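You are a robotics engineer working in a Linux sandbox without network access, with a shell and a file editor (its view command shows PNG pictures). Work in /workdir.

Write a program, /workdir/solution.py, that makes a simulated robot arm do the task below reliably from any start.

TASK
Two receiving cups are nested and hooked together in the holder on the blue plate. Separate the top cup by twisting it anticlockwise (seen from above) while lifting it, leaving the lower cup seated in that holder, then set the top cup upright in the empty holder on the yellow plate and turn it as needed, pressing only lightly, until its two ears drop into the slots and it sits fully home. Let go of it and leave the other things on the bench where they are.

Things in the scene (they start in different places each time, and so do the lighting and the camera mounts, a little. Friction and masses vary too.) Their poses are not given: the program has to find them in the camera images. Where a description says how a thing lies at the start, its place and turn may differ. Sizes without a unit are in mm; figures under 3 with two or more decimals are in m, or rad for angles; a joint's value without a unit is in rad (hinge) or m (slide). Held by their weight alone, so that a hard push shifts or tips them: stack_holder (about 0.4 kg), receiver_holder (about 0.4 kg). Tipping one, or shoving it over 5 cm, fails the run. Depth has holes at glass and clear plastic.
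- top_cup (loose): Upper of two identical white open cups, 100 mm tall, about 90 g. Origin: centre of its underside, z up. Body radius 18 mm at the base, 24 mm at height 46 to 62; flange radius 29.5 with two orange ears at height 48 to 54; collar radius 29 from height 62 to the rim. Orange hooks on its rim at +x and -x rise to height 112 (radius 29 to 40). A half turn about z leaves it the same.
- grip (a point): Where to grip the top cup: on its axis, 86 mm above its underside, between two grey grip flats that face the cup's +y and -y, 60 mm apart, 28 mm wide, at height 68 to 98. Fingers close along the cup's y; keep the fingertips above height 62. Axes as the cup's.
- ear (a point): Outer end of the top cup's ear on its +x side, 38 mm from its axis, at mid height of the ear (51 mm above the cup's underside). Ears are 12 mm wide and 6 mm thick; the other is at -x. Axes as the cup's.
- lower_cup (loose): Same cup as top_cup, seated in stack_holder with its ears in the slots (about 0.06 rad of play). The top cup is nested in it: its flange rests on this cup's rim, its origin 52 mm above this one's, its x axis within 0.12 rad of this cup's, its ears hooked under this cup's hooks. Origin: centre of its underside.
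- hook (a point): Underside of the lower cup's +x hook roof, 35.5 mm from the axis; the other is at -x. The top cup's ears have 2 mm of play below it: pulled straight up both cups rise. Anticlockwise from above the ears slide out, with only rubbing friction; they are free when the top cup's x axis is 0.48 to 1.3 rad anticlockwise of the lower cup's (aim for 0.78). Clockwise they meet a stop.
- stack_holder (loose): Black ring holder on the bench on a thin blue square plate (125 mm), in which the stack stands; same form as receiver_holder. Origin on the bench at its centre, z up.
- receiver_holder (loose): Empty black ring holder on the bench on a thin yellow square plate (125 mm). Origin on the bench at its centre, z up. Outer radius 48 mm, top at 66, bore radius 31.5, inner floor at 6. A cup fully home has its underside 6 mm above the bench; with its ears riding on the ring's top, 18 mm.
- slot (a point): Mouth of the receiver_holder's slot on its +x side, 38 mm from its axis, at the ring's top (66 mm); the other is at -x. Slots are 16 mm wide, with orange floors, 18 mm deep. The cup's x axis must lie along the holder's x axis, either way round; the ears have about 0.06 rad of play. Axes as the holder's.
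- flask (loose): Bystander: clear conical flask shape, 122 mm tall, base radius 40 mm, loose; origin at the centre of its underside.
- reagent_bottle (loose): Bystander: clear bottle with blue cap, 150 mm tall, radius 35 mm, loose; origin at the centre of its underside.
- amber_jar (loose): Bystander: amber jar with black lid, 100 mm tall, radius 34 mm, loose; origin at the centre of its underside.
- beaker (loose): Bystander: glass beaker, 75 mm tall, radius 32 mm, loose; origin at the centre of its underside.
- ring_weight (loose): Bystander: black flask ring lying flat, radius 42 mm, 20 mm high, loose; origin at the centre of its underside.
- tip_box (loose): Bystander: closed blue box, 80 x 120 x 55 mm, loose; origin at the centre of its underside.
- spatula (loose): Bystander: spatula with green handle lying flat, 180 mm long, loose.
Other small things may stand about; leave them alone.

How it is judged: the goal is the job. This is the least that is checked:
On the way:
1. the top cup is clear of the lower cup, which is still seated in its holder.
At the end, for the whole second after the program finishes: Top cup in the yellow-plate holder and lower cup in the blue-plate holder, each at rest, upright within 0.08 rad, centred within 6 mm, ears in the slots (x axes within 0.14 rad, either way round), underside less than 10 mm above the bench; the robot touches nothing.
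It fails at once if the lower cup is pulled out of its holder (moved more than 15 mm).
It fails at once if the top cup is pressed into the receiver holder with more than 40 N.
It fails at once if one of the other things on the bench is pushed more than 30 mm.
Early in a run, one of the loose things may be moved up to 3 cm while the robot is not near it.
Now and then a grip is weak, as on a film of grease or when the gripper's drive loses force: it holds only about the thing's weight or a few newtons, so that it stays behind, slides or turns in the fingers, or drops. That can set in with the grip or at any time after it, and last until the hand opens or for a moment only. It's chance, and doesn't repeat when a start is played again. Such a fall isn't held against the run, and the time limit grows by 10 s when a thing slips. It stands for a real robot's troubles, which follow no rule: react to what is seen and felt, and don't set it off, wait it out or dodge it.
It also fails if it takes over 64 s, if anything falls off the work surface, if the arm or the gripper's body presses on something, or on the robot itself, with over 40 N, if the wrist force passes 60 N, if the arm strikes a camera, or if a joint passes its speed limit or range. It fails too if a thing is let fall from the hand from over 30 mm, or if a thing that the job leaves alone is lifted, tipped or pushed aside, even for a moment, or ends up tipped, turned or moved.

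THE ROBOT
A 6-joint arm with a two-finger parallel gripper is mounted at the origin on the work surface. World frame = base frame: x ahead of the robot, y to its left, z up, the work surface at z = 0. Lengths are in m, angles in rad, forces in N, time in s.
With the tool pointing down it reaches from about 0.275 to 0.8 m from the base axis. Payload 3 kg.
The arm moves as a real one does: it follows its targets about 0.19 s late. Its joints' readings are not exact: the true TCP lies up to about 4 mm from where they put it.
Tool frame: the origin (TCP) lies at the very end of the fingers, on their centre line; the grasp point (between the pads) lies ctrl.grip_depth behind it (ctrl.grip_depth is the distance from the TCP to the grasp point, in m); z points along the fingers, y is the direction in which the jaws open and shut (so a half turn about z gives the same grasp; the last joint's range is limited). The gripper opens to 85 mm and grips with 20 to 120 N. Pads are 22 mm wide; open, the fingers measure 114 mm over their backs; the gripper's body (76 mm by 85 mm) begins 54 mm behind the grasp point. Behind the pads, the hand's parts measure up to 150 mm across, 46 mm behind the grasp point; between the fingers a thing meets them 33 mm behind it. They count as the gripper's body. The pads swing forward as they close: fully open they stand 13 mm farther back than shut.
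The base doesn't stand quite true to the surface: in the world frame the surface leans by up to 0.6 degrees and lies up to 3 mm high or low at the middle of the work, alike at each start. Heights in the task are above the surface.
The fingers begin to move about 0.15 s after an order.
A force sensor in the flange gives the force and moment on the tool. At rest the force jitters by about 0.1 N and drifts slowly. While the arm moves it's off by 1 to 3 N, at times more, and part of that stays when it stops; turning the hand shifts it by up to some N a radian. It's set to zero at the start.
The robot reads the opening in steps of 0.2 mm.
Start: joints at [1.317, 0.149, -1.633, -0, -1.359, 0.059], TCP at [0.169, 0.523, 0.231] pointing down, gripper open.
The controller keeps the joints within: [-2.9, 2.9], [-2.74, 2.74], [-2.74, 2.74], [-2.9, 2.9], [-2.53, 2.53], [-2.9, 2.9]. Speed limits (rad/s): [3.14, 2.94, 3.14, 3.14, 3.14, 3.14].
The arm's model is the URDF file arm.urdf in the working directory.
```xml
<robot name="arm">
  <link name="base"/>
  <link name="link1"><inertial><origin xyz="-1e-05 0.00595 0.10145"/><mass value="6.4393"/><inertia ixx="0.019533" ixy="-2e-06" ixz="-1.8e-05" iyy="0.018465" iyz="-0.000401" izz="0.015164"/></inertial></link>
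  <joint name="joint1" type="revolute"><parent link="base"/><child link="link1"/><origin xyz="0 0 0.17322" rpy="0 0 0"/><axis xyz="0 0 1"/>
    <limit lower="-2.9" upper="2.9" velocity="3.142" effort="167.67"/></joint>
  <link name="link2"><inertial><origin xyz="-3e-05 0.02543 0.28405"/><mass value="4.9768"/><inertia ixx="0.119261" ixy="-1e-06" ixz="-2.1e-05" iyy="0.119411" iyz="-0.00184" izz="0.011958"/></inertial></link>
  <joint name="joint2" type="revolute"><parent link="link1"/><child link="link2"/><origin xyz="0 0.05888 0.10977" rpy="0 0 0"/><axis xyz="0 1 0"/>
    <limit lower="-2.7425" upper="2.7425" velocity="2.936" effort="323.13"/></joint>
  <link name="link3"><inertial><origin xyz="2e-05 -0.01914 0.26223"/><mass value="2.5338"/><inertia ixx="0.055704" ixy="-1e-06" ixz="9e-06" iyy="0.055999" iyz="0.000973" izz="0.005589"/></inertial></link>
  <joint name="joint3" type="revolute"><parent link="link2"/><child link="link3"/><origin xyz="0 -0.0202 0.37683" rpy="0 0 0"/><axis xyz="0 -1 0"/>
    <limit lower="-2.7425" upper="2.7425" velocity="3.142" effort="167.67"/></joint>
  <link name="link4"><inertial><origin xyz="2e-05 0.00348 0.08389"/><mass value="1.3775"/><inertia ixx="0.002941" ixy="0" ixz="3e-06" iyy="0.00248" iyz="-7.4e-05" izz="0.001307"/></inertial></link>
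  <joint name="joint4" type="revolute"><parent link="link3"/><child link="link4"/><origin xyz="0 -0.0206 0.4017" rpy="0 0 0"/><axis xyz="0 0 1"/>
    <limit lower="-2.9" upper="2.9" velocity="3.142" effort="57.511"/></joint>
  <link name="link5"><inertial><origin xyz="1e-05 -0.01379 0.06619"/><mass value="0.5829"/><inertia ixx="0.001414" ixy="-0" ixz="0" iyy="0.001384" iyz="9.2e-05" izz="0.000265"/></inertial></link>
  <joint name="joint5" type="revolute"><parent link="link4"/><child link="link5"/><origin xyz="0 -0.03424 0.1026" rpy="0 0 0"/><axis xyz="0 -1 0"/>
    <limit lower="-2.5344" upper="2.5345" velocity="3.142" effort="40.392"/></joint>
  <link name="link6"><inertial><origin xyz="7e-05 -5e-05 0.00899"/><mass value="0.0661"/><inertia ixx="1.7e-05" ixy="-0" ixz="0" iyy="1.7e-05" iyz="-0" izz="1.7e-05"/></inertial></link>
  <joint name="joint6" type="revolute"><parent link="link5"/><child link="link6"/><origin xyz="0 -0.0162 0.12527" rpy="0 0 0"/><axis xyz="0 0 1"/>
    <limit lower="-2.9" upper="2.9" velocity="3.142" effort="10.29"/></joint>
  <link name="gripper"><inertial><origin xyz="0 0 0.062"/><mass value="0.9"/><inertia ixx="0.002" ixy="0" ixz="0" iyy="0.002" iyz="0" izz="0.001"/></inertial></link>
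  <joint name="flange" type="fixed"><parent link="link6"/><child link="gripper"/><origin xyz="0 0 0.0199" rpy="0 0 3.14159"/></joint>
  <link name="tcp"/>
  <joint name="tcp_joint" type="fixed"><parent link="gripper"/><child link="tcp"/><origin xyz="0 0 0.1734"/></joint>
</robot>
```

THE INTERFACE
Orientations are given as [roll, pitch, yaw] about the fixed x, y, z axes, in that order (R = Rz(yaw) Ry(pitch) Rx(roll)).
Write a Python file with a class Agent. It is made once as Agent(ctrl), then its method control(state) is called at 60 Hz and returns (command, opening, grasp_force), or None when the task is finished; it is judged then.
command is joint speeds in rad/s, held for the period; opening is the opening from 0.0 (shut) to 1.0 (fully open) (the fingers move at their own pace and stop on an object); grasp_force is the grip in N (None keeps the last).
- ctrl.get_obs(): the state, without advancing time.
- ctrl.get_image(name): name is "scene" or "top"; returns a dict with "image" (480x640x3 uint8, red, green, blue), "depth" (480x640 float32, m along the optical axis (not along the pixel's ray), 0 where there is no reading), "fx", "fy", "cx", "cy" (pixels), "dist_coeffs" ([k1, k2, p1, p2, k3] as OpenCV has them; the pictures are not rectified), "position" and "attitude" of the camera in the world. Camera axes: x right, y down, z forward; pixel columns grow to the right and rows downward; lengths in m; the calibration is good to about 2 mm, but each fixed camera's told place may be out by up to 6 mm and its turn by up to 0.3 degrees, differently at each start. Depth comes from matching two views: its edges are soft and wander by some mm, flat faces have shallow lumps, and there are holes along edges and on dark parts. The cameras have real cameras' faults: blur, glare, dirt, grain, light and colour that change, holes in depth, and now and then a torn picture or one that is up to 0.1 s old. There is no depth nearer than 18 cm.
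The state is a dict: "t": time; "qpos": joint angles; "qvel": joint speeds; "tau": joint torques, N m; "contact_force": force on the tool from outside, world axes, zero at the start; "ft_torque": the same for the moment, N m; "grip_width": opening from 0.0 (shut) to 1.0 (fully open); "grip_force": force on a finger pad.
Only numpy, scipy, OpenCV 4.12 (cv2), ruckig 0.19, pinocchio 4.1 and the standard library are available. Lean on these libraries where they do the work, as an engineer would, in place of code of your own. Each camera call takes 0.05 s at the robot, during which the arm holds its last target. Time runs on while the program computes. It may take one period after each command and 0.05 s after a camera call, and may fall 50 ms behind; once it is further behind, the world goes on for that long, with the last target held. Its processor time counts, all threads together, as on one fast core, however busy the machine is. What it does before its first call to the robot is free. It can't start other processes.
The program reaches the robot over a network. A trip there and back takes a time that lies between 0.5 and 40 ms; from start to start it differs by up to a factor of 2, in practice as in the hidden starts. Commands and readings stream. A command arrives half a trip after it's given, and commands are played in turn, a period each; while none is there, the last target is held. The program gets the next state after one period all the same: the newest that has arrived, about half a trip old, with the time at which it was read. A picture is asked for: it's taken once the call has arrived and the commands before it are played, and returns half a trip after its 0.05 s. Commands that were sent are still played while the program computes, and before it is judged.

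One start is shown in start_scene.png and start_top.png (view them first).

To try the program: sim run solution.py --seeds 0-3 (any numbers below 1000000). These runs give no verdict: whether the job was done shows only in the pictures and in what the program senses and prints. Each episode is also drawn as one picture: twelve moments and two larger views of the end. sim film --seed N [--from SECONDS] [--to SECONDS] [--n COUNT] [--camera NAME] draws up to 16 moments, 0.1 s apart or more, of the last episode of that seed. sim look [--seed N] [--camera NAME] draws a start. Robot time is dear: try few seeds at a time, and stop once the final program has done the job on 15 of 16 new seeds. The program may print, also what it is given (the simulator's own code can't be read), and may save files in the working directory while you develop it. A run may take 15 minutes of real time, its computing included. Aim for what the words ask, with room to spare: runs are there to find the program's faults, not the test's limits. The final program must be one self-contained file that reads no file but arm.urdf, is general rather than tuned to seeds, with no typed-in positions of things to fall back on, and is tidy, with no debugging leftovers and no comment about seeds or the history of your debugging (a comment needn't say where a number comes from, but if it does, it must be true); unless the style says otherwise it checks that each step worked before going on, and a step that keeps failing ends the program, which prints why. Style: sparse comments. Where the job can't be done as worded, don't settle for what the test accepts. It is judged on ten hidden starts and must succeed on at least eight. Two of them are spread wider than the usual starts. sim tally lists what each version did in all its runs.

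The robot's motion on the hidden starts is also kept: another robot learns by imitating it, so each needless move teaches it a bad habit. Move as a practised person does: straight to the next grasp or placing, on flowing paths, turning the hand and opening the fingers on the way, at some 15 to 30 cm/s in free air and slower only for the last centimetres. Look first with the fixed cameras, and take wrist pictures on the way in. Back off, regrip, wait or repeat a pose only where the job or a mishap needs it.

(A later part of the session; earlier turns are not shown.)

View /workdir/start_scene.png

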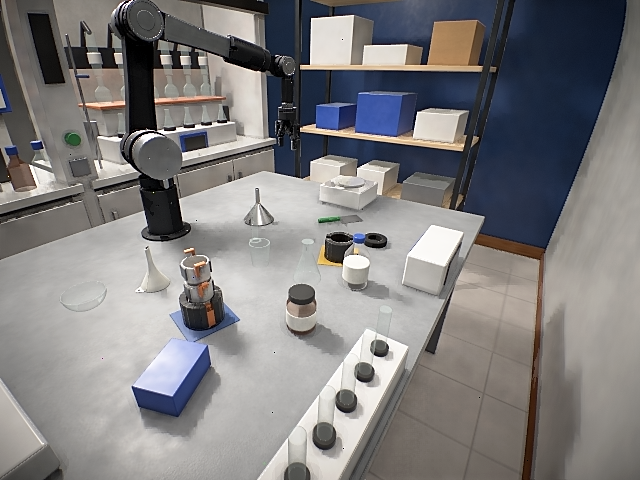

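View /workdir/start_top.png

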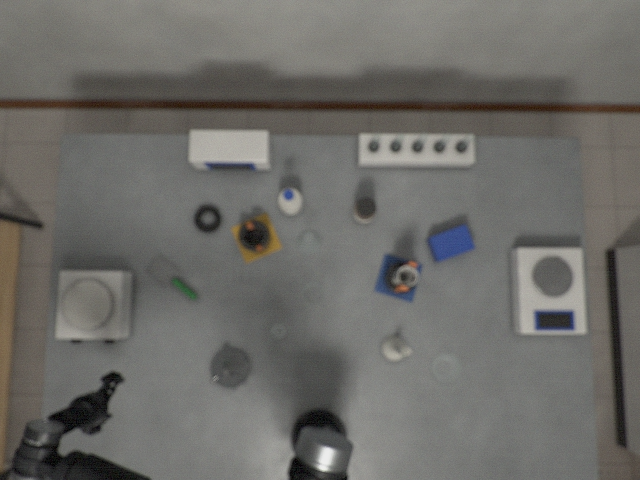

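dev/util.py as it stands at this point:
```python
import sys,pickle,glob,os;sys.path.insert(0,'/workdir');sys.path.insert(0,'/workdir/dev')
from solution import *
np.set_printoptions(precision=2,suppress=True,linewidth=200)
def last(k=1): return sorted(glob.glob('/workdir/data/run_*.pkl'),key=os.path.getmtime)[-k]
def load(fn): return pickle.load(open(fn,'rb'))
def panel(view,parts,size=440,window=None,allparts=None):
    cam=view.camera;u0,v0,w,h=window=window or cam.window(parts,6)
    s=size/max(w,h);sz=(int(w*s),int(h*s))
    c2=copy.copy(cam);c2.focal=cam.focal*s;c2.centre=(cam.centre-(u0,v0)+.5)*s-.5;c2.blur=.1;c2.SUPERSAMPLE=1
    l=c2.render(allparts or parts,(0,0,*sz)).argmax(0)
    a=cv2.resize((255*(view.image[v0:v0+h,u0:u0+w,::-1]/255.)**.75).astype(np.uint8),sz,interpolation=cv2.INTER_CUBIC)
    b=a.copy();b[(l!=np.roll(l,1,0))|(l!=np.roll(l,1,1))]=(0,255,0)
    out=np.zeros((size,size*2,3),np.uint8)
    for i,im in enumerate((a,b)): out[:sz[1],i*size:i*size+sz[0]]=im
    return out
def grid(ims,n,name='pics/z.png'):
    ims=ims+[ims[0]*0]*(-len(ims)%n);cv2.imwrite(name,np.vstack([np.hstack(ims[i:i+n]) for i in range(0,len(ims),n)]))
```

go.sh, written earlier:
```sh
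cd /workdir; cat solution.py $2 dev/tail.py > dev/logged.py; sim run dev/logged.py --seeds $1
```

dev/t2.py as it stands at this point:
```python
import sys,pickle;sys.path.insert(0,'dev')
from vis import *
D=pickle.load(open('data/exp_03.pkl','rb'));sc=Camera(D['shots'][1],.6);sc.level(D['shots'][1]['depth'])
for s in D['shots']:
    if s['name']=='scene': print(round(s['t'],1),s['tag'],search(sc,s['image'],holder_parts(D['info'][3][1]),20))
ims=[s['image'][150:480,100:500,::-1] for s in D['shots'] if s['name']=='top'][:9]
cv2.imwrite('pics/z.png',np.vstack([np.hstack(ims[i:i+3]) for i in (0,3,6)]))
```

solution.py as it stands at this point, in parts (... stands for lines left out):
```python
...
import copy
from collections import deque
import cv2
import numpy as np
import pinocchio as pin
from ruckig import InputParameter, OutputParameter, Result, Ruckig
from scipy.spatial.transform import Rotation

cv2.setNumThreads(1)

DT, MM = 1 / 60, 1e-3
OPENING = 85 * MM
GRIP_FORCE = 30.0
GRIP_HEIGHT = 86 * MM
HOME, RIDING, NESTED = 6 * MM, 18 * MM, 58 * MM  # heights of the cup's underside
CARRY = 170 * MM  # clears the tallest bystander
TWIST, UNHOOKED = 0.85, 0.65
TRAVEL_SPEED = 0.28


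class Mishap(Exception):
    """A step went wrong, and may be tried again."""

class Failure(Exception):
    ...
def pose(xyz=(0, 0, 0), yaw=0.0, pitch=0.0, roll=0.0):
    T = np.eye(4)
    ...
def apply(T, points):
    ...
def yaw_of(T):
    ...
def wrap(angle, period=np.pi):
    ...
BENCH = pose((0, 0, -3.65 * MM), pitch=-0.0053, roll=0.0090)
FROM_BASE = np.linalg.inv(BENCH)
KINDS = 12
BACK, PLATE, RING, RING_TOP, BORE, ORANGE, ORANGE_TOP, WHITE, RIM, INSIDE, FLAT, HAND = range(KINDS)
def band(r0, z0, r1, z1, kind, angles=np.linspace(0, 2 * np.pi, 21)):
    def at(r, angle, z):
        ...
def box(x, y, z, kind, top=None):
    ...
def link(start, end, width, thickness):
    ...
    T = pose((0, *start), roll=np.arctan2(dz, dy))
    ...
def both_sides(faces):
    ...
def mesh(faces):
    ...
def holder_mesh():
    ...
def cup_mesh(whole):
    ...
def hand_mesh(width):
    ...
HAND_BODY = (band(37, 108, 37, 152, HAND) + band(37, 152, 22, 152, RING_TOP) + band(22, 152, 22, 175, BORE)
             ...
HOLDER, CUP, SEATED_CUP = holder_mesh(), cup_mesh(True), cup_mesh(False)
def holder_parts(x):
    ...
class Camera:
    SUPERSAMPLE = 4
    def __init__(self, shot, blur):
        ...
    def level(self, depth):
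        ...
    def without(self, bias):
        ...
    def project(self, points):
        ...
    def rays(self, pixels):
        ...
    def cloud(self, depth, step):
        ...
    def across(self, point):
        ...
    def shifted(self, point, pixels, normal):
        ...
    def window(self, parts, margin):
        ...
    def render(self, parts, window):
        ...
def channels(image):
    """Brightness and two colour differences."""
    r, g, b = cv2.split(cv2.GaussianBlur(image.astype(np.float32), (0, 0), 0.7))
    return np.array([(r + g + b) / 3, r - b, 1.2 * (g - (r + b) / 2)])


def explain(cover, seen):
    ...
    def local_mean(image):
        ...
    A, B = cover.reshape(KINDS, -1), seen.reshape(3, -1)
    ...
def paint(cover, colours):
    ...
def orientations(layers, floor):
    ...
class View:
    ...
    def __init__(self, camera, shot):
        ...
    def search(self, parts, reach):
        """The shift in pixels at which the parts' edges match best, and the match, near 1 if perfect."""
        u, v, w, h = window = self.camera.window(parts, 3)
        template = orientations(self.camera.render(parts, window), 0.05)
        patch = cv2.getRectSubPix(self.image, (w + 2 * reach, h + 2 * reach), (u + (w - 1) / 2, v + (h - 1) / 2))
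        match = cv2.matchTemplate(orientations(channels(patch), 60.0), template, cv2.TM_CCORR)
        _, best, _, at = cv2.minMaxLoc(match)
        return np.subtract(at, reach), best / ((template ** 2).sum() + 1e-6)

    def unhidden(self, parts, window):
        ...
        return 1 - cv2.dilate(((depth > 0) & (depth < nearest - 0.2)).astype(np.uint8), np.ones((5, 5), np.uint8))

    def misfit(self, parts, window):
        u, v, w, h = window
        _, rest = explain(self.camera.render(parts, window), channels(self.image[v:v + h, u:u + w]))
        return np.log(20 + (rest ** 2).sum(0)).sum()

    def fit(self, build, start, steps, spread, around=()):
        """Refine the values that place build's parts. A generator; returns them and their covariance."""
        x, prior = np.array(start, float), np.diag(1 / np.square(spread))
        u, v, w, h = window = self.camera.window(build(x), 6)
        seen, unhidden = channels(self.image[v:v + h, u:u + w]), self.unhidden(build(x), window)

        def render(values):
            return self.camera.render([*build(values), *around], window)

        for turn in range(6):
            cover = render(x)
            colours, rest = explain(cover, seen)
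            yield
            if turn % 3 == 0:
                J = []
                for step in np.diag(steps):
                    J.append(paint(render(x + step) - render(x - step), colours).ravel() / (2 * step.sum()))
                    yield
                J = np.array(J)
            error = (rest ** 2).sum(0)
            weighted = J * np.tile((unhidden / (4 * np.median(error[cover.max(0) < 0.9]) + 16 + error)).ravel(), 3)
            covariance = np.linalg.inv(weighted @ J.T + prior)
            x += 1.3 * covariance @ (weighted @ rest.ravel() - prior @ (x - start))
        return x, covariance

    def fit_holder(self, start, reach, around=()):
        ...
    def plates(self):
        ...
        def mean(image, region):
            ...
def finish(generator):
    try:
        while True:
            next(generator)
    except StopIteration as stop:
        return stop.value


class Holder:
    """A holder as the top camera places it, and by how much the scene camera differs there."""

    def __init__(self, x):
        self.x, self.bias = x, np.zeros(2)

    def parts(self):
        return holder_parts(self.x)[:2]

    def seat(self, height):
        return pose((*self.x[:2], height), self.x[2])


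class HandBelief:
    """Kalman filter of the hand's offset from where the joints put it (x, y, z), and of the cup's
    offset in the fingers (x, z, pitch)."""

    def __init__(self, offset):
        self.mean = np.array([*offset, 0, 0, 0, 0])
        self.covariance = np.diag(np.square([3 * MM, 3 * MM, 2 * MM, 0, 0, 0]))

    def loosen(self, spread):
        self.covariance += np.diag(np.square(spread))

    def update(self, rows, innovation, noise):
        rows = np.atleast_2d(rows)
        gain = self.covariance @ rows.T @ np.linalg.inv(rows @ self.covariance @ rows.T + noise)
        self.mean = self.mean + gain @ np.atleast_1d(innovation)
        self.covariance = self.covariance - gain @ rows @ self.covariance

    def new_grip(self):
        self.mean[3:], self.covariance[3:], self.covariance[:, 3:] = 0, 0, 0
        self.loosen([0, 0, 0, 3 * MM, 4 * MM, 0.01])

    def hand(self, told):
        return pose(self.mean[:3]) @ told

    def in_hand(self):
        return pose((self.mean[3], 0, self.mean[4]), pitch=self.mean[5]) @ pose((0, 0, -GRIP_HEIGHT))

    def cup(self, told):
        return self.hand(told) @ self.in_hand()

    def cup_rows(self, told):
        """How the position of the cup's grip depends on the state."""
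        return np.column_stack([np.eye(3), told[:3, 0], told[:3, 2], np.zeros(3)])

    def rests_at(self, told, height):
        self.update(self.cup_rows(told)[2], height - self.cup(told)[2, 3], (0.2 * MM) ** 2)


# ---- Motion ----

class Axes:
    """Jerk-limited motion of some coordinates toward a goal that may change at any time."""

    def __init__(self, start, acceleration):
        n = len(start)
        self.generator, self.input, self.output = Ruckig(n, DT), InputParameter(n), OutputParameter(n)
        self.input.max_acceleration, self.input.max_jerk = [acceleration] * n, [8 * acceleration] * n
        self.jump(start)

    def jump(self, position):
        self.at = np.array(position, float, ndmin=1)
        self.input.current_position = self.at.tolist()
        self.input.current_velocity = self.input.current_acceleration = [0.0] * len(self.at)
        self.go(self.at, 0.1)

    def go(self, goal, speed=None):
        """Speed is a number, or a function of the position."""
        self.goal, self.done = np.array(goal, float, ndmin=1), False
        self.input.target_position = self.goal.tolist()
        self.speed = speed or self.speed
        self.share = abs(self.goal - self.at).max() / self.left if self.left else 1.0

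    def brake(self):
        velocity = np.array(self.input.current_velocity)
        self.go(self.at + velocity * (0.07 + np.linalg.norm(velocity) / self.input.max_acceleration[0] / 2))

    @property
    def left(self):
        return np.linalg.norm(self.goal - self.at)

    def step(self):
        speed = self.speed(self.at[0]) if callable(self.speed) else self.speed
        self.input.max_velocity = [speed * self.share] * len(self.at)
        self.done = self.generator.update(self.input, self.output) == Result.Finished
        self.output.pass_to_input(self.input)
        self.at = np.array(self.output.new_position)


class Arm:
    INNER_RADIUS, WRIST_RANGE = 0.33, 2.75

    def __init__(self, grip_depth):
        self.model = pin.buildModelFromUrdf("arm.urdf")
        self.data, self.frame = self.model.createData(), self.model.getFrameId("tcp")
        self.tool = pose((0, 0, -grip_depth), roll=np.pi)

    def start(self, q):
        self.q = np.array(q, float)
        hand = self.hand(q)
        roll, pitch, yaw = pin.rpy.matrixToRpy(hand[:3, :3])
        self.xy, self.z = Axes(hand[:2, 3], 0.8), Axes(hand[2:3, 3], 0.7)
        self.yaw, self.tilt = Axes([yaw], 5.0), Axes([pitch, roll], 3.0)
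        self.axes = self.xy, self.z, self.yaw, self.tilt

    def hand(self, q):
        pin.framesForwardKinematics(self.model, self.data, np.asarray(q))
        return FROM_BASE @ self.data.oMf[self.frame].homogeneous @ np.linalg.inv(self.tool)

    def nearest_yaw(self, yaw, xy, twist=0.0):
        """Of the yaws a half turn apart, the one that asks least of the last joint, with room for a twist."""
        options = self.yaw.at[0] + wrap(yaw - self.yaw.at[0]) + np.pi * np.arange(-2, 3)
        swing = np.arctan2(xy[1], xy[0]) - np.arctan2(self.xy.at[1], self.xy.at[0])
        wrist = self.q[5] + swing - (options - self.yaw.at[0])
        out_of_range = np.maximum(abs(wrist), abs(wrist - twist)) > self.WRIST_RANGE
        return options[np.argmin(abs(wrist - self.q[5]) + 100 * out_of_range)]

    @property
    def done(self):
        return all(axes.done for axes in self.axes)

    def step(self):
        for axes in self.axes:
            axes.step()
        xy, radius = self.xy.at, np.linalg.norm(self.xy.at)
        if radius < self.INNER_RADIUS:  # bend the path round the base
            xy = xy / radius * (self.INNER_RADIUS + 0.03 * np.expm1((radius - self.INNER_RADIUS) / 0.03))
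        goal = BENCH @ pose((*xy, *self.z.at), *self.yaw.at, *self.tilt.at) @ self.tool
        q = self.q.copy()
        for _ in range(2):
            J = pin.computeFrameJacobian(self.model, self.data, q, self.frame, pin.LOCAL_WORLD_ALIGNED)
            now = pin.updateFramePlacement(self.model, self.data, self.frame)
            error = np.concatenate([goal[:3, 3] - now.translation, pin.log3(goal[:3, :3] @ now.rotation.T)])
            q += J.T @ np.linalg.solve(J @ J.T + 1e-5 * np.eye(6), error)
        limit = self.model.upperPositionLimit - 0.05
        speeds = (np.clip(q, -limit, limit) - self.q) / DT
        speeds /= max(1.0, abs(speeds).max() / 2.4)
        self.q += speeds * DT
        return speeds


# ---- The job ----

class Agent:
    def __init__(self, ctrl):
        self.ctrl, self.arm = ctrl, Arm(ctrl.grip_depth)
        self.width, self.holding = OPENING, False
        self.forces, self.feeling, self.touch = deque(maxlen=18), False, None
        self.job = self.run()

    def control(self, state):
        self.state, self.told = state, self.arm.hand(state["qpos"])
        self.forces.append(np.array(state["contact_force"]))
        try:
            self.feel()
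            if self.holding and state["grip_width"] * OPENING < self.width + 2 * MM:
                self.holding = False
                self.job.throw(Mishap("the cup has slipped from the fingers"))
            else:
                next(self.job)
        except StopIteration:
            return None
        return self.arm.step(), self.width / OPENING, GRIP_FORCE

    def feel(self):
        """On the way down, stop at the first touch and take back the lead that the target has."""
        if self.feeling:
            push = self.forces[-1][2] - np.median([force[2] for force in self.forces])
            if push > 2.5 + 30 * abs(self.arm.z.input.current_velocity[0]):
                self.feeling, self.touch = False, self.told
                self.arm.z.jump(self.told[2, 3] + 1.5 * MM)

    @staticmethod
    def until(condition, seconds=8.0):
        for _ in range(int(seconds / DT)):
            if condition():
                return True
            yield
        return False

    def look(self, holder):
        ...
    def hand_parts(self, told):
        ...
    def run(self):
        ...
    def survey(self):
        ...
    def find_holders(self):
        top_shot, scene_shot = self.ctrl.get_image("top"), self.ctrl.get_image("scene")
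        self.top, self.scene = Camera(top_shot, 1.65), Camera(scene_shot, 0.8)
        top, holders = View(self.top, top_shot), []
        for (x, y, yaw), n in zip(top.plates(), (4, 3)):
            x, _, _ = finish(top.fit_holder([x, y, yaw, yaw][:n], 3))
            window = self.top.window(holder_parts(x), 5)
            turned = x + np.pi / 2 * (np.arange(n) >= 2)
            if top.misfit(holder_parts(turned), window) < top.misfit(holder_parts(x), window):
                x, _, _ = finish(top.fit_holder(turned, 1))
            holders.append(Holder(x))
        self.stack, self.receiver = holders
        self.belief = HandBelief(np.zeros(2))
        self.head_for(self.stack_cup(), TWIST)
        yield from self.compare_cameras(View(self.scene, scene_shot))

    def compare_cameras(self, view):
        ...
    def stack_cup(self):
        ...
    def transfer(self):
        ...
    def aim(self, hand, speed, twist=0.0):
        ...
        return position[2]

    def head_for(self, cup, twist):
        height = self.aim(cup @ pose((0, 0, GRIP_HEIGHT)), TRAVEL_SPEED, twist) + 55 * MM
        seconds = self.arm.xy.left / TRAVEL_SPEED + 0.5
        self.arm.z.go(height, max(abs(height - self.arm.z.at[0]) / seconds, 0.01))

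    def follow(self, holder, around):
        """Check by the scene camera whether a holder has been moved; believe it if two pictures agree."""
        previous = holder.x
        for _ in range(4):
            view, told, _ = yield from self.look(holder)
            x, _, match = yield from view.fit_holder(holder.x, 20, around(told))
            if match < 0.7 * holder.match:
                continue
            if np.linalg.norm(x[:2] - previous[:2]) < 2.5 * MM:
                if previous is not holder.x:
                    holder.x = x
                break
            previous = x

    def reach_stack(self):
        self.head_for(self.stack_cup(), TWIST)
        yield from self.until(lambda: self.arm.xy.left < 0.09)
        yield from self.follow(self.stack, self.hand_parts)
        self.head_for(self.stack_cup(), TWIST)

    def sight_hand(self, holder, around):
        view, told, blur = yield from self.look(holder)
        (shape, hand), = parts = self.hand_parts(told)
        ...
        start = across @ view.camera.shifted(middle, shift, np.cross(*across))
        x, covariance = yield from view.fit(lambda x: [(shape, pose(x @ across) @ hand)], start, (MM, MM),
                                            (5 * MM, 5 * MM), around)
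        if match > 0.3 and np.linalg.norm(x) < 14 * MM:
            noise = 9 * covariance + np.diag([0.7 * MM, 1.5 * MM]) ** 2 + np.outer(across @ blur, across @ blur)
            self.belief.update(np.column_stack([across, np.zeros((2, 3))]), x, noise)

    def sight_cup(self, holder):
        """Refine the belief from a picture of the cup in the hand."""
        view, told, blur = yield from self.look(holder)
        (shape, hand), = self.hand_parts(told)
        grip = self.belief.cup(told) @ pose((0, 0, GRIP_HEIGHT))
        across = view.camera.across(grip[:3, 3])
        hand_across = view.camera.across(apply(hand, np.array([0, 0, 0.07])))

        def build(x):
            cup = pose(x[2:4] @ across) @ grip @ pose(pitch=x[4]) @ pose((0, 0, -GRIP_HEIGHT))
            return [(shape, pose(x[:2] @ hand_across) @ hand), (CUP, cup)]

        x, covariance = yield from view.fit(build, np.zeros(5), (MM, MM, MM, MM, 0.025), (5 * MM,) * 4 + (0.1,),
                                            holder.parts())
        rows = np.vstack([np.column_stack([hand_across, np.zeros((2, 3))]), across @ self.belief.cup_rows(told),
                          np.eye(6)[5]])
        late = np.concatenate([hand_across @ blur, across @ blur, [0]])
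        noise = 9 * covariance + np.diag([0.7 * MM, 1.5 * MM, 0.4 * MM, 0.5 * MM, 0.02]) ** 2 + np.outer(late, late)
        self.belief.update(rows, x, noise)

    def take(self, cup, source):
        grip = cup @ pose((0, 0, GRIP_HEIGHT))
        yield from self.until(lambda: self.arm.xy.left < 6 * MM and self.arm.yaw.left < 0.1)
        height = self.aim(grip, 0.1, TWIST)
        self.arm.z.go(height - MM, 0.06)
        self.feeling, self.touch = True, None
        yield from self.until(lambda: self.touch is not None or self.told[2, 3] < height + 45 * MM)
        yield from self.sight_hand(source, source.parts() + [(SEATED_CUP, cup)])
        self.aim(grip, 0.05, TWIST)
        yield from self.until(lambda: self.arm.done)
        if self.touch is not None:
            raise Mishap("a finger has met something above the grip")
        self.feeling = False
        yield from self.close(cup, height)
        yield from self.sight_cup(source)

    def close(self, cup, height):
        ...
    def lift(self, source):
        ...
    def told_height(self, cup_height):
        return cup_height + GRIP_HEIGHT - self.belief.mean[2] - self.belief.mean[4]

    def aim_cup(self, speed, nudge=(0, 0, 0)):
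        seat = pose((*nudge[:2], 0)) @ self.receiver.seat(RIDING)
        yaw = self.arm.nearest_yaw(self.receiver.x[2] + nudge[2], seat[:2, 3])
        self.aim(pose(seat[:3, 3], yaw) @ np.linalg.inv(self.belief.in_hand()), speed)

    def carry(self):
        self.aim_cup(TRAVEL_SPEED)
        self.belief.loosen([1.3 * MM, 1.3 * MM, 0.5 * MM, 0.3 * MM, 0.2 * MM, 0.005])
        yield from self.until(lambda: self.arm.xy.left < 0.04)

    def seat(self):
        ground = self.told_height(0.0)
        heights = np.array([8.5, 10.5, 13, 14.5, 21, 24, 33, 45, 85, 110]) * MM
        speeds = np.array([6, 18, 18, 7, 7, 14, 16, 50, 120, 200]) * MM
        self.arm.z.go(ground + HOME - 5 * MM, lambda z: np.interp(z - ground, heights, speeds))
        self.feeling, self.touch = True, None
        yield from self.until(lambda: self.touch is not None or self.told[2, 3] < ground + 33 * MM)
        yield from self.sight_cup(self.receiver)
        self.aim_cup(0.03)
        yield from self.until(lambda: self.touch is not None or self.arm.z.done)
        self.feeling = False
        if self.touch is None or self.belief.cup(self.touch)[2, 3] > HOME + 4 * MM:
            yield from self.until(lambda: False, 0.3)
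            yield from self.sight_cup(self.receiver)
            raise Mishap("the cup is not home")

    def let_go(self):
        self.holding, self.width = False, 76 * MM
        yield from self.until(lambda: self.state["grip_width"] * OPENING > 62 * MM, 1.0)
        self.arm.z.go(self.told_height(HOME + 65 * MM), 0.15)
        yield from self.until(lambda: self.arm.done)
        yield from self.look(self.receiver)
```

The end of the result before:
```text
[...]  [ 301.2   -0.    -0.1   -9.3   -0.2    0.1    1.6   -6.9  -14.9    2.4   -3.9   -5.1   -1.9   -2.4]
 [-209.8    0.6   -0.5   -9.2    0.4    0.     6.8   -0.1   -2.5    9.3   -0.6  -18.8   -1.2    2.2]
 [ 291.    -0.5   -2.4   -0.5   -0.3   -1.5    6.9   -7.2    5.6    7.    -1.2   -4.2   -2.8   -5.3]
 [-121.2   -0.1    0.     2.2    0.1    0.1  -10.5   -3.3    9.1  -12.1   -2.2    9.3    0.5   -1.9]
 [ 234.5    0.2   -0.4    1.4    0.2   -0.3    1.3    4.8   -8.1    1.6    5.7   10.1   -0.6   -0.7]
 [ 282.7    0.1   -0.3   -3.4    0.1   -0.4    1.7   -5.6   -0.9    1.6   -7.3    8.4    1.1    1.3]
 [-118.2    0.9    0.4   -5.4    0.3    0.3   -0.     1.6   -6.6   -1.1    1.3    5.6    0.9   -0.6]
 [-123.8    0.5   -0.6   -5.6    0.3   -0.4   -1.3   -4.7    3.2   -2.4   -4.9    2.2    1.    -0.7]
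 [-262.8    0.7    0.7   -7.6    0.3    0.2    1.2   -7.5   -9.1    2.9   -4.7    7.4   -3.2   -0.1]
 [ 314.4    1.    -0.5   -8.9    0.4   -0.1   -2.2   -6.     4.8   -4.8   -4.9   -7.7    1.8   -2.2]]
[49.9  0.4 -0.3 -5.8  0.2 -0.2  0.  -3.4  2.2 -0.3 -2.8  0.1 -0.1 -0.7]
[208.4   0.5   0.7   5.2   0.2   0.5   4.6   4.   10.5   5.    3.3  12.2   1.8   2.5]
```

```bash
cd /workdir; cat > dev/t5.py <<'E'
from util import *
import solution
from multiprocessing import Pool
RES=load('data/res.pkl')
def one(a):
    k,(gam,pre,blur,cw,lw)=a
    def ch(image):
        r,g,b=cv2.split(cv2.GaussianBlur((160*(image.astype(np.float32)/160)**gam/gam).astype(np.float32),(0,0),pre))
        return np.array([lw*(r+g+b)/3,cw*(r-b),cw*1.2*(g-(r+b)/2)])
    s=load('data/snap_%02d.pkl'%k);sc=Camera(s['fr'][1],blur);v=View(sc,s['fr'][1])
    solution.channels=ch
    x=finish(v.fit_holder(RES[k][0][1],3))[0]
    h=finish(v.fit(holder_parts,x[:3],[.001,.001,.03],[.02,.02,.3],holder_parts(x)[1:]))[0]
    c=pose((*h[:2],NESTED),x[3]);A=sc.across(c[:3,3]+(0,0,.08))
    y=finish(v.fit(lambda y:[(SEATED_CUP,pose(y[:2]@A)@c@pose(yaw=y[2]))],np.zeros(3),[.001,.001,.03],[.005,.005,.1],holder_parts(np.r_[h,0])[:2]))[0]
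    r=finish(v.fit_holder(RES[k][1][1],3))[0]
    xt,rt=TOP[k]
    d=np.array([-A[0,1],A[0,0]]);B=np.array([A[0,:2],d])
    return np.r_[y,x[2]-xt[2],r[2]-rt[2],B@((x-xt)[:2]-(r-rt)[:2])]*1e3
def top(k):
    s=load('data/snap_%02d.pkl'%k);tp=Camera(s['fr'][0],1.65);vt=View(tp,s['fr'][0])
    return finish(vt.fit_holder(RES[k][0][0],3))[0],finish(vt.fit_holder(RES[k][1][0],3))[0]
TOP=Pool(4).map(top,range(16))
for p in [(1,.7,.8,1,1),(2.2,.7,.8,1,1),(1.5,.7,.8,1,1),(.6,.7,.8,1,1),(1,.5,.55,1,1),(1,1,1.05,1,1),(1,.7,.8,2,1),(1,.7,.8,.5,1),(1,.7,.8,1,.2)]:
    R=np.array(Pool(4).map(one,[(k,p) for k in range(16)]));print(p,R.mean(0).round(1),R.std(0).round(2),R[8,:2].round(1))
E
python3 dev/t5.py
```

```text
(1, 0.7, 0.8, 1, 1) [ 0.4 -0.3 -5.8  2.2  0.1 -0.1 -0.7] [ 0.46  0.73  5.2  10.48 12.22  1.76  2.47] [-0.5 -2.4]
(2.2, 0.7, 0.8, 1, 1) [ 0.2 -0.1 -1.2  3.5  0.6 -0.1 -0.8] [ 0.52  0.67  7.36 12.17  9.85  1.77  2.68] [-0.3 -2. ]
(1.5, 0.7, 0.8, 1, 1) [ 0.3 -0.2 -4.8  2.6  0.5 -0.1 -0.8] [ 0.48  0.69  5.19 11.   10.65  1.76  2.56] [-0.4 -2.2]
(0.6, 0.7, 0.8, 1, 1) [ 0.4 -0.4 -3.8  2.  -0.8 -0.1 -0.6] [ 0.42  0.74  6.17 10.79 13.31  1.78  2.38] [-0.5 -2.4]
(1, 0.5, 0.55, 1, 1) [ 0.3 -0.2 -5.8  2.3  0.4 -0.1 -0.7] [ 0.4   0.64  6.51  9.68 10.39  1.76  2.45] [-0.4 -2.2]
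(1, 1, 1.05, 1, 1) [ 0.4 -0.4 -5.6  2.   0.4 -0.1 -0.7] [ 0.46  0.8   5.01 13.87 11.19  1.74  2.56] [-0.4 -2.2]
(1, 0.7, 0.8, 2, 1) [ 0.2 -0.2 -3.5  3.1 -1.7 -0.2 -0.4] [ 0.4   0.63  3.39 11.21  8.91  1.73  2.52] [-0.7 -2. ]
(1, 0.7, 0.8, 0.5, 1) [ 0.6 -0.4 -4.1  2.6  1.1 -0.  -0.8] [ 0.49  0.78  7.41  9.8  12.78  1.79  2.48] [-0.3 -2.6]
(1, 0.7, 0.8, 1, 0.2) [-0.  -0.1 -1.9  3.1 -1.8 -0.3  0. ] [ 0.34  0.57  3.25 12.35  7.92  1.71  2.6 ] [-0.7 -1.8]
```

```bash
cd /workdir; python3 - <<'E'
s=open('solution.py').read()
def rep(a,b):
    global s
    assert s.count(a)==1,(s.count(a),a)
    s=s.replace(a,b)
rep("""(0, 0), 0.7))
    return np.array([(r + g + b) / 3, r - b, 1.2 * (g - (r + b) / 2)])""","""(0, 0), 0.6))
    return np.array([(r + g + b) / 3, 2 * (r - b), 2.4 * (g - (r + b) / 2)])""")
rep("Camera(top_shot, 1.65), Camera(scene_shot, 0.8)","Camera(top_shot, 1.6), Camera(scene_shot, 0.68)")
rep("orientations(channels(patch), 60.0)","orientations(channels(patch), 100.0)")
rep("deque(maxlen=18), False, None","deque(maxlen=36), None, None")
rep("""        self.forces.append(np.array(state["contact_force"]))""","""        self.wrenches.append(np.concatenate([state["contact_force"], state["ft_torque"]]))""")
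rep("self.forces, self.feeling","self.wrenches, self.feeling")
a=s.index("    def feel(self)");b=s.index("    @staticmethod")
s=s[:a]+'''    def feel(self):
        """On the way down, stop at the first touch and take back the lead that the target has."""
        if self.feeling:
            self.unloaded = np.median(self.wrenches, axis=0)
            if self.load()[2] > self.feeling + 20 * abs(self.arm.z.input.current_velocity[0]):
                self.feeling, self.touch = None, self.told
                self.arm.z.jump(self.told[2, 3] + 1.5 * MM)

    def load(self, periods=1):
        return np.mean(list(self.wrenches)[-periods:], axis=0) - self.unloaded

'''+s[b:]
a=s.index("    def follow(self");b=s.index("    def reach_stack")
s=s[:a]+'''    def follow(self, holder, around):
        """Look for a holder again. A move is believed once two pictures agree; a small change is camera bias."""
        previous = None
        for _ in range(4):
            view, told, _ = yield from self.look(holder)
            x, covariance, match = yield from view.fit_holder(holder.x, 20, around(told))
            change = x[:2] - holder.x[:2]
            if match < max(0.4, 0.65 * holder.match):
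                continue
            if np.linalg.norm(change) < 4 * MM:
                holder.bias = holder.bias + np.linalg.solve(np.eye(2) + 9 * covariance[:2, :2] / (1.5 * MM) ** 2, change)
                return
            if previous is not None and np.linalg.norm(x[:2] - previous[:2]) < 2.5 * MM:
                holder.x = x
                return
            previous = x

'''+s[b:]
a=s.index("    def sight_cup(self");b=s.index("    def take(self")
s=s[:a]+'''    def sight_cup(self, holder):
        """Refine the belief from a picture of the cup in the hand. Returns the view."""
        view, told, blur = yield from self.look(holder)
        (shape, hand), = self.hand_parts(told)
        grip = self.belief.cup(told) @ pose((0, 0, GRIP_HEIGHT))
        across = view.camera.across(grip[:3, 3])
        hand_across = view.camera.across(apply(hand, np.array([0, 0, 0.07])))

        def build(x):
            cup = pose(x[2:4] @ across) @ grip @ pose(pitch=x[4]) @ pose((0, 0, -GRIP_HEIGHT))
            return [(shape, pose(x[:2] @ hand_across) @ hand), (CUP, cup)]

        starts = [np.array([0, 0, 0, slid * MM, 0]) for slid in (0, 6, 12, -6, -12, -18, -24)]
        start = yield from view.likeliest(starts, lambda x: build(x)[::-1], holder.parts())
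        x, covariance = yield from view.fit(build, start, (MM, MM, MM, MM, 0.025), (5 * MM,) * 4 + (0.1,), holder.parts())
        if np.linalg.norm(x[2:4] - x[:2]) > 6 * MM or abs(x[4]) > 0.08:
            print("The cup has shifted in the fingers.")
            self.belief.loosen([0, 0, 0, 3 * MM, 15 * MM, 0.15])
        rows = np.vstack([np.column_stack([hand_across, np.zeros((2, 3))]), across @ self.belief.cup_rows(told),
                          np.eye(6)[5]])
        late = np.concatenate([hand_across @ blur, across @ blur, [0]])
        noise = 9 * covariance + np.diag([0.7 * MM, 1.5 * MM, 0.4 * MM, 0.9 * MM, 0.02]) ** 2 + np.outer(late, late)
        self.belief.update(rows, x, noise)
        return view

'''+s[b:]
rep('''    def fit(self, build''','''    def likeliest(self, starts, build, around=()):
        """Of several starts, the one at which build's parts explain the picture best. A generator."""
        window = self.camera.window([build(x)[0] for x in starts], 3)
        misfits = []
        for x in starts:
            misfits.append(self.misfit([*build(x), *around], window))
            yield
        return starts[np.argmin(misfits)]

    def fit(self, build''')
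rep("self.feeling, self.touch = True, None\n        yield from self.until(lambda: self.touch is not None or self.told[2, 3] < height","self.feeling, self.touch = 4.0, None\n        yield from self.until(lambda: self.touch is not None or self.told[2, 3] < height")
rep("""        self.feeling = False
        yield from self.close""","""        self.feeling = None
        yield from self.close""")
rep("TWIST, UNHOOKED = 0.85, 0.65","TWIST, UNHOOKED = 0.85, 0.55")
a=s.index("    def carry(self");b=s.index("    def let_go(self")
s=s[:a]+'''    def held_parts(self, told):
        return self.hand_parts(told) + [(CUP, self.belief.cup(told))]

    def carry(self):
        self.aim_cup(TRAVEL_SPEED)
        self.belief.loosen([1.3 * MM, 1.3 * MM, 0.5 * MM, 0.3 * MM, 0.2 * MM, 0.005])
        yield from self.until(lambda: self.arm.xy.left < 0.13)
        yield from self.follow(self.receiver, self.held_parts)
        self.aim_cup(TRAVEL_SPEED)
        yield from self.until(lambda: self.arm.xy.left < 0.04)

    def cup_height(self):
        return self.belief.cup(self.told)[2, 3]

    def lower(self):
        """Lower the cup toward home, slowest where the ring's top or the floor may be met."""
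        heights = np.array([8.5, 10.5, 13, 14.5, 21, 23, 38, 55, 85, 110]) * MM
        speeds = np.array([6, 18, 18, 7, 7, 13, 20, 70, 130, 200]) * MM
        self.arm.z.go(self.told_height(HOME - 5 * MM), lambda z: np.interp(z - self.told_height(0), heights, speeds))

    def seat(self):
        search = SlotSearch()
        self.feeling, self.touch = 5.5, None
        self.lower()
        yield from self.until(lambda: self.touch is not None or self.cup_height() < 38 * MM)
        yield from self.sight_cup(self.receiver)
        if self.touch is None:
            self.aim_cup(0.03)
            self.lower()
        for _ in range(9):
            yield from self.until(lambda: self.touch is not None or self.cup_height() < RIDING - 5 * MM)
            if self.touch is None:
                self.feeling = 2.5
                yield from self.until(lambda: self.touch is not None or self.arm.z.done)
            self.feeling = None
            if self.cup_height() < RIDING - 6 * MM:
                return
            yield from self.realign(search)
            self.feeling, self.touch = 5.5, None
            self.lower()
        raise Failure("the ears don't find the slots")

    def realign(self, search):
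        """The cup rests on the ring: look, ease it off and shift it to the likeliest place not yet tried."""
        yield from self.until(lambda: False, 0.1)
        load = self.load(5)
        if abs(self.cup_height() - RIDING) < 3 * MM:
            self.belief.rests_at(self.told, RIDING - 0.2 * MM)
        view = yield from self.sight_cup(self.receiver)
        x, _, match = yield from view.fit_holder(self.receiver.x, 3, self.held_parts(self.told))
        if match > 0.4 and np.linalg.norm(x[:2] - self.receiver.x[:2]) > 1.5 * MM:
            self.receiver.x[:2] = x[:2]
        cup = self.belief.cup(self.told)
        tried = np.append(apply(cup, np.array([0, 0, 48 * MM]))[:2] - self.receiver.x[:2], wrap(yaw_of(cup) - self.receiver.x[2]))
        lever = FLANGE_HEIGHT + GRIP_HEIGHT - 48 * MM
        contact = np.array([-load[4] - lever * load[0], load[3] - lever * load[1]]) / max(load[2], 3.0)
        nudge = search.next(tried, contact, self.receiver.x[2], view.camera.across(cup[:3, 3])[0, :2])
        print('   blocked: tried',(tried*1e3).round(1),'contact',(contact*1e3).round(),'load',load.round(2),'holder',((x-self.receiver.x)*1e3).round(1),'nudge',(nudge*1e3).round(1))
        start = self.told[2, 3]
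        self.arm.z.go(start + 20 * MM, 0.04)  # joint friction holds the arm until its target is well ahead
        yield from self.until(lambda: self.told[2, 3] > start + 0.5 * MM, 1.5)
        self.arm.z.go(start + 9 * MM)
        self.aim_cup(0.03, nudge)
        yield from self.until(lambda: self.arm.done)
        yield from self.until(lambda: False, 0.15)

'''+s[b:]
rep('''# ---- Motion ----''','''class SlotSearch:
    """Keeps a cloud of guesses at where the opening really is (x, y, yaw from where it seems to be)."""

    def __init__(self):
        self.guesses = np.random.default_rng(0).standard_t(4, (3000, 3))
        self.weights = None

    def passes(self, tries, yaw):
        miss = tries[..., None, :] - self.guesses
        ears = abs(miss[..., :2] @ (-np.sin(yaw), np.cos(yaw))) + 35 * MM * abs(miss[..., 2])
        return (np.hypot(miss[..., 0], miss[..., 1]) < 1.9 * MM) & (ears < 2.1 * MM)

    def next(self, blocked, contact, yaw, sideways):
        """Rule out the try that was blocked, and the side on which it touched; return the best next try."""
        if self.weights is None:
            self.guesses = self.guesses @ [[*0.7 * MM * sideways, 0], [*1.7 * MM * sideways[::-1] * (-1, 1), 0], [0, 0, 0.012]]
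            self.weights = np.ones(len(self.guesses))
        miss = blocked[:2] - self.guesses[:, :2]
        agrees = miss @ contact / (np.linalg.norm(miss, axis=1) * 12 * MM)
        self.weights *= np.where(self.passes(blocked, yaw), 0.03, 1.0) * (0.1 + 1 / (1 + np.exp(-2 * agrees)))
        tries = self.guesses[np.searchsorted(np.cumsum(self.weights), np.linspace(0.01, 0.99, 80) * self.weights.sum())]
        covered = self.passes(tries, yaw) * self.weights
        best = covered[np.argmax(covered.sum(1))]
        return best @ self.guesses / best.sum()


# ---- Motion ----''')
rep("GRIP_HEIGHT = 86 * MM\n","GRIP_HEIGHT = 86 * MM\nFLANGE_HEIGHT = 155 * MM  # above the grasp point\n")
open('solution.py','w').write(s)
E
cat > dev/t6.py <<'E'
from util import *
for fn,r in ((last(1),[.621,-.311,-.178]),):
  D=load(fn);sc=Camera(D['shots'][1],.68)
  b=HandBelief((0,0));b.mean=D['log'][-1]['mean'];b.mean[:2]+=(.007,-.0017);HM=hand_mesh(.0592)
  for s in D['shots']:
    if s['name']=='scene' and 9<s['t']<12:
        v=View(sc,s);P=[[(CUP,pose((0,0,d*MM))@b.cup(s['T'])),(HM,b.hand(s['T']))]+holder_parts(r) for d in range(-24,25,3)];w=sc.window([p[0] for p in P],3)
        m=np.array([v.misfit(p,w) for p in P]);print((m-m.min()).round())
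D=load('data/exp_03.pkl');sc=Camera(D['shots'][1],.68)
for s in D['shots']:
    if s['name']=='scene' and s['tag'] in('lift','carry','hover','in'):
        v=View(sc,s);T=pose((-.002,-.002,.002))@s['T'];P=[[(CUP,pose((0,0,d*MM-.089))@T),(HM,T)]+holder_parts([.449,.320,-.15]) for d in range(-24,25,3)];w=sc.window([p[0] for p in P],3)
        m=np.array([v.misfit(p,w) for p in P]);print((m-m.min()).round())
E
python3 dev/t6.py; bash dev/go.sh 2-5
```

```text
[915. 923. 871. 832. 750. 746. 662. 260.   0.  84. 522. 685. 867. 916. 916. 894. 926.]
[ 976. 1004.  993.  936.  801.  747.  659.  415.    0.  105.  452.  697.  901.  986.  965.  942.  930.]
[ 834.  797.  748.  672.  711.  654.  610.  335.    0.  232.  592.  868.  963. 1034. 1114. 1181. 1222.]
[347. 342. 356. 380. 345. 291. 226.  74.   0. 120. 241. 330. 367. 419. 448. 458. 480.]
[544. 548. 559. 573. 534. 433. 282. 107.   0. 115. 220. 306. 366. 410. 443. 463. 486.]
[225. 230. 234. 245. 203. 210. 143.  16.   0.  78. 142. 204. 234. 245. 252. 269. 292.]
seed 2: ran (13.6 s, 0.07 s of it while the program computed)
  peaks (forces smoothed over 0.04 s; joint_speed as a share of its limit): {'wrist_N': 13.75, 'joint_speed': 0.39}
  printed:
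      t 3.28 inn [-0.1  5.4] sd [0.9 3.6] -> [2.4 0.9 1.2 0.  0.  0. ]
      t 4.17 inn [-1.4] sd [0.2] -> [ 2.4  0.9  1.  -0.  -1.1  0. ]
      t 4.68 inn [ 0.1  2.3 -0.2  1.  23.9] sd [ 0.8  1.6  0.9  1.5 38.9] -> [ 2.   2.   1.9 -0.3 -2.1  1.4]
      t 8.77 inn [-1.3  0.8 -0.8  0.9  8.1] sd [ 0.7  1.7  0.6  1.2 24.4] -> [ 0.8  1.9  2.  -0.2 -2.1  2.8]
      touch t 11.28 cup z 6.6 [ 0.5758 -0.1057  0.0926]
    The top cup is home in the receiver.
      /workdir/data/run_219209158.pkl stack [ 0.583  0.16  -0.49  -0.366] recv [ 0.576 -0.103 -0.622] bias [-6.8 -0.8] [-6.2 -1. ] match 0.79 1.00 cpu>16ms 5
seed 3: ran (14.35 s, 0.07 s of it while the program computed)
  peaks (forces smoothed over 0.04 s; joint_speed as a share of its limit): {'wrist_N': 15.07, 'joint_speed': 0.4}
  printed:
      t 3.83 inn [-1.5  5.4] sd [0.8 3.1] -> [-1.3 -0.5  1.5  0.   0.   0. ]
      t 4.76 inn [-1.7] sd [0.2] -> [-1.3 -0.5  1.2 -0.  -1.5  0. ]
      t 5.22 inn [ 0.1  2.2  2.2  1.  -3.2] sd [ 0.8  1.6  0.8  1.3 31.4] -> [-3.   1.3  1.8  2.2 -2.  -0.7]
      t 9.42 inn [-0.2  0.7  0.2  0.4 -2.1] sd [ 0.8  1.8  0.7  1.4 30.9] -> [-3.1  1.5  1.9  2.1 -2.1 -0.7]
      touch t 12.03 cup z 5.9 [0.5199 0.1447 0.0921]
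    The top cup is home in the receiver.
      /workdir/data/run_219209183.pkl stack [ 0.43  -0.118  0.096  0.132] recv [ 0.515  0.147 -0.48 ] bias [-1.6  0.2] [-2.1  0.5] match 0.88 0.96 cpu>16ms 5
seed 4: ran (14.29 s, 0.08 s of it while the program computed)
  peaks (forces smoothed over 0.04 s; joint_speed as a share of its limit): {'wrist_N': 11.89, 'joint_speed': 0.39}
  printed:
      t 3.05 inn [-2.4  5.3] sd [0.9 3.4] -> [ 0.2 -1.6  1.4  0.   0.   0. ]
      t 4.00 inn [-1.7] sd [0.2] -> [ 0.2 -1.5  1.1 -0.  -1.4  0. ]
      t 4.46 inn [ 0.7  1.6 -0.3  0.5  5. ] sd [ 0.8  1.7  1.   1.4 39.9] -> [ 0.2 -0.8  1.9 -0.8 -2.1  0.3]
      t 9.51 inn [1.  2.5 1.1 3.7 2.5] sd [ 0.7  1.7  0.6  1.2 24.6] -> [-1.6  1.9  1.9 -1.4 -1.9  1. ]
      touch t 11.97 cup z 6.9 [ 0.5269 -0.2585  0.093 ]
    The top cup is home in the receiver.
      /workdir/data/run_219209133.pkl stack [ 0.584  0.281 -0.522 -0.393] recv [ 0.524 -0.256 -0.463] bias [-6.3  3.2] [-2.4 -2.6] match 0.79 1.07 cpu>16ms 8
seed 5: ran (14.89 s, 0.08 s of it while the program computed)
  peaks (forces smoothed over 0.04 s; joint_speed as a share of its limit): {'wrist_N': 12.99, 'joint_speed': 0.4}
  printed:
      t 3.82 inn [-1.6  2.4] sd [0.8 3.1] -> [-3.8  1.5  0.7  0.   0.   0. ]
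      t 4.76 inn [-0.9] sd [0.2] -> [-3.9  1.5  0.5 -0.  -0.8  0. ]
      t 5.21 inn [ -0.3   0.4  -0.2  -0.7 -13. ] sd [ 0.7  1.6  0.8  1.2 32.4] -> [-3.5  1.   0.9 -0.  -1.1 -0.9]
      t 9.91 inn [  3.3  -0.2   2.8  -0.6 -20.5] sd [ 0.8  1.8  1.   1.7 42.1] -> [-0.6  0.6  1.3 -0.6 -1.5 -2.7]
      touch t 12.57 cup z 5.5 [0.5924 0.2875 0.0918]
    The top cup is home in the receiver.
      /workdir/data/run_219209130.pkl stack [ 0.443 -0.104 -0.267 -0.209] recv [ 0.592  0.288 -0.639] bias [ 4.8 -4.6] [ 0.3 -6.5] match 0.87 0.83 cpu>16ms 3
seed 2 drawn, picture: /workdir/pics/film_27_2.png
seed 3 drawn, picture: /workdir/pics/film_27_3.png
seed 4 drawn, picture: /workdir/pics/film_27_4.png
seed 5 drawn, picture: /workdir/pics/film_27_5.png
4 run
```

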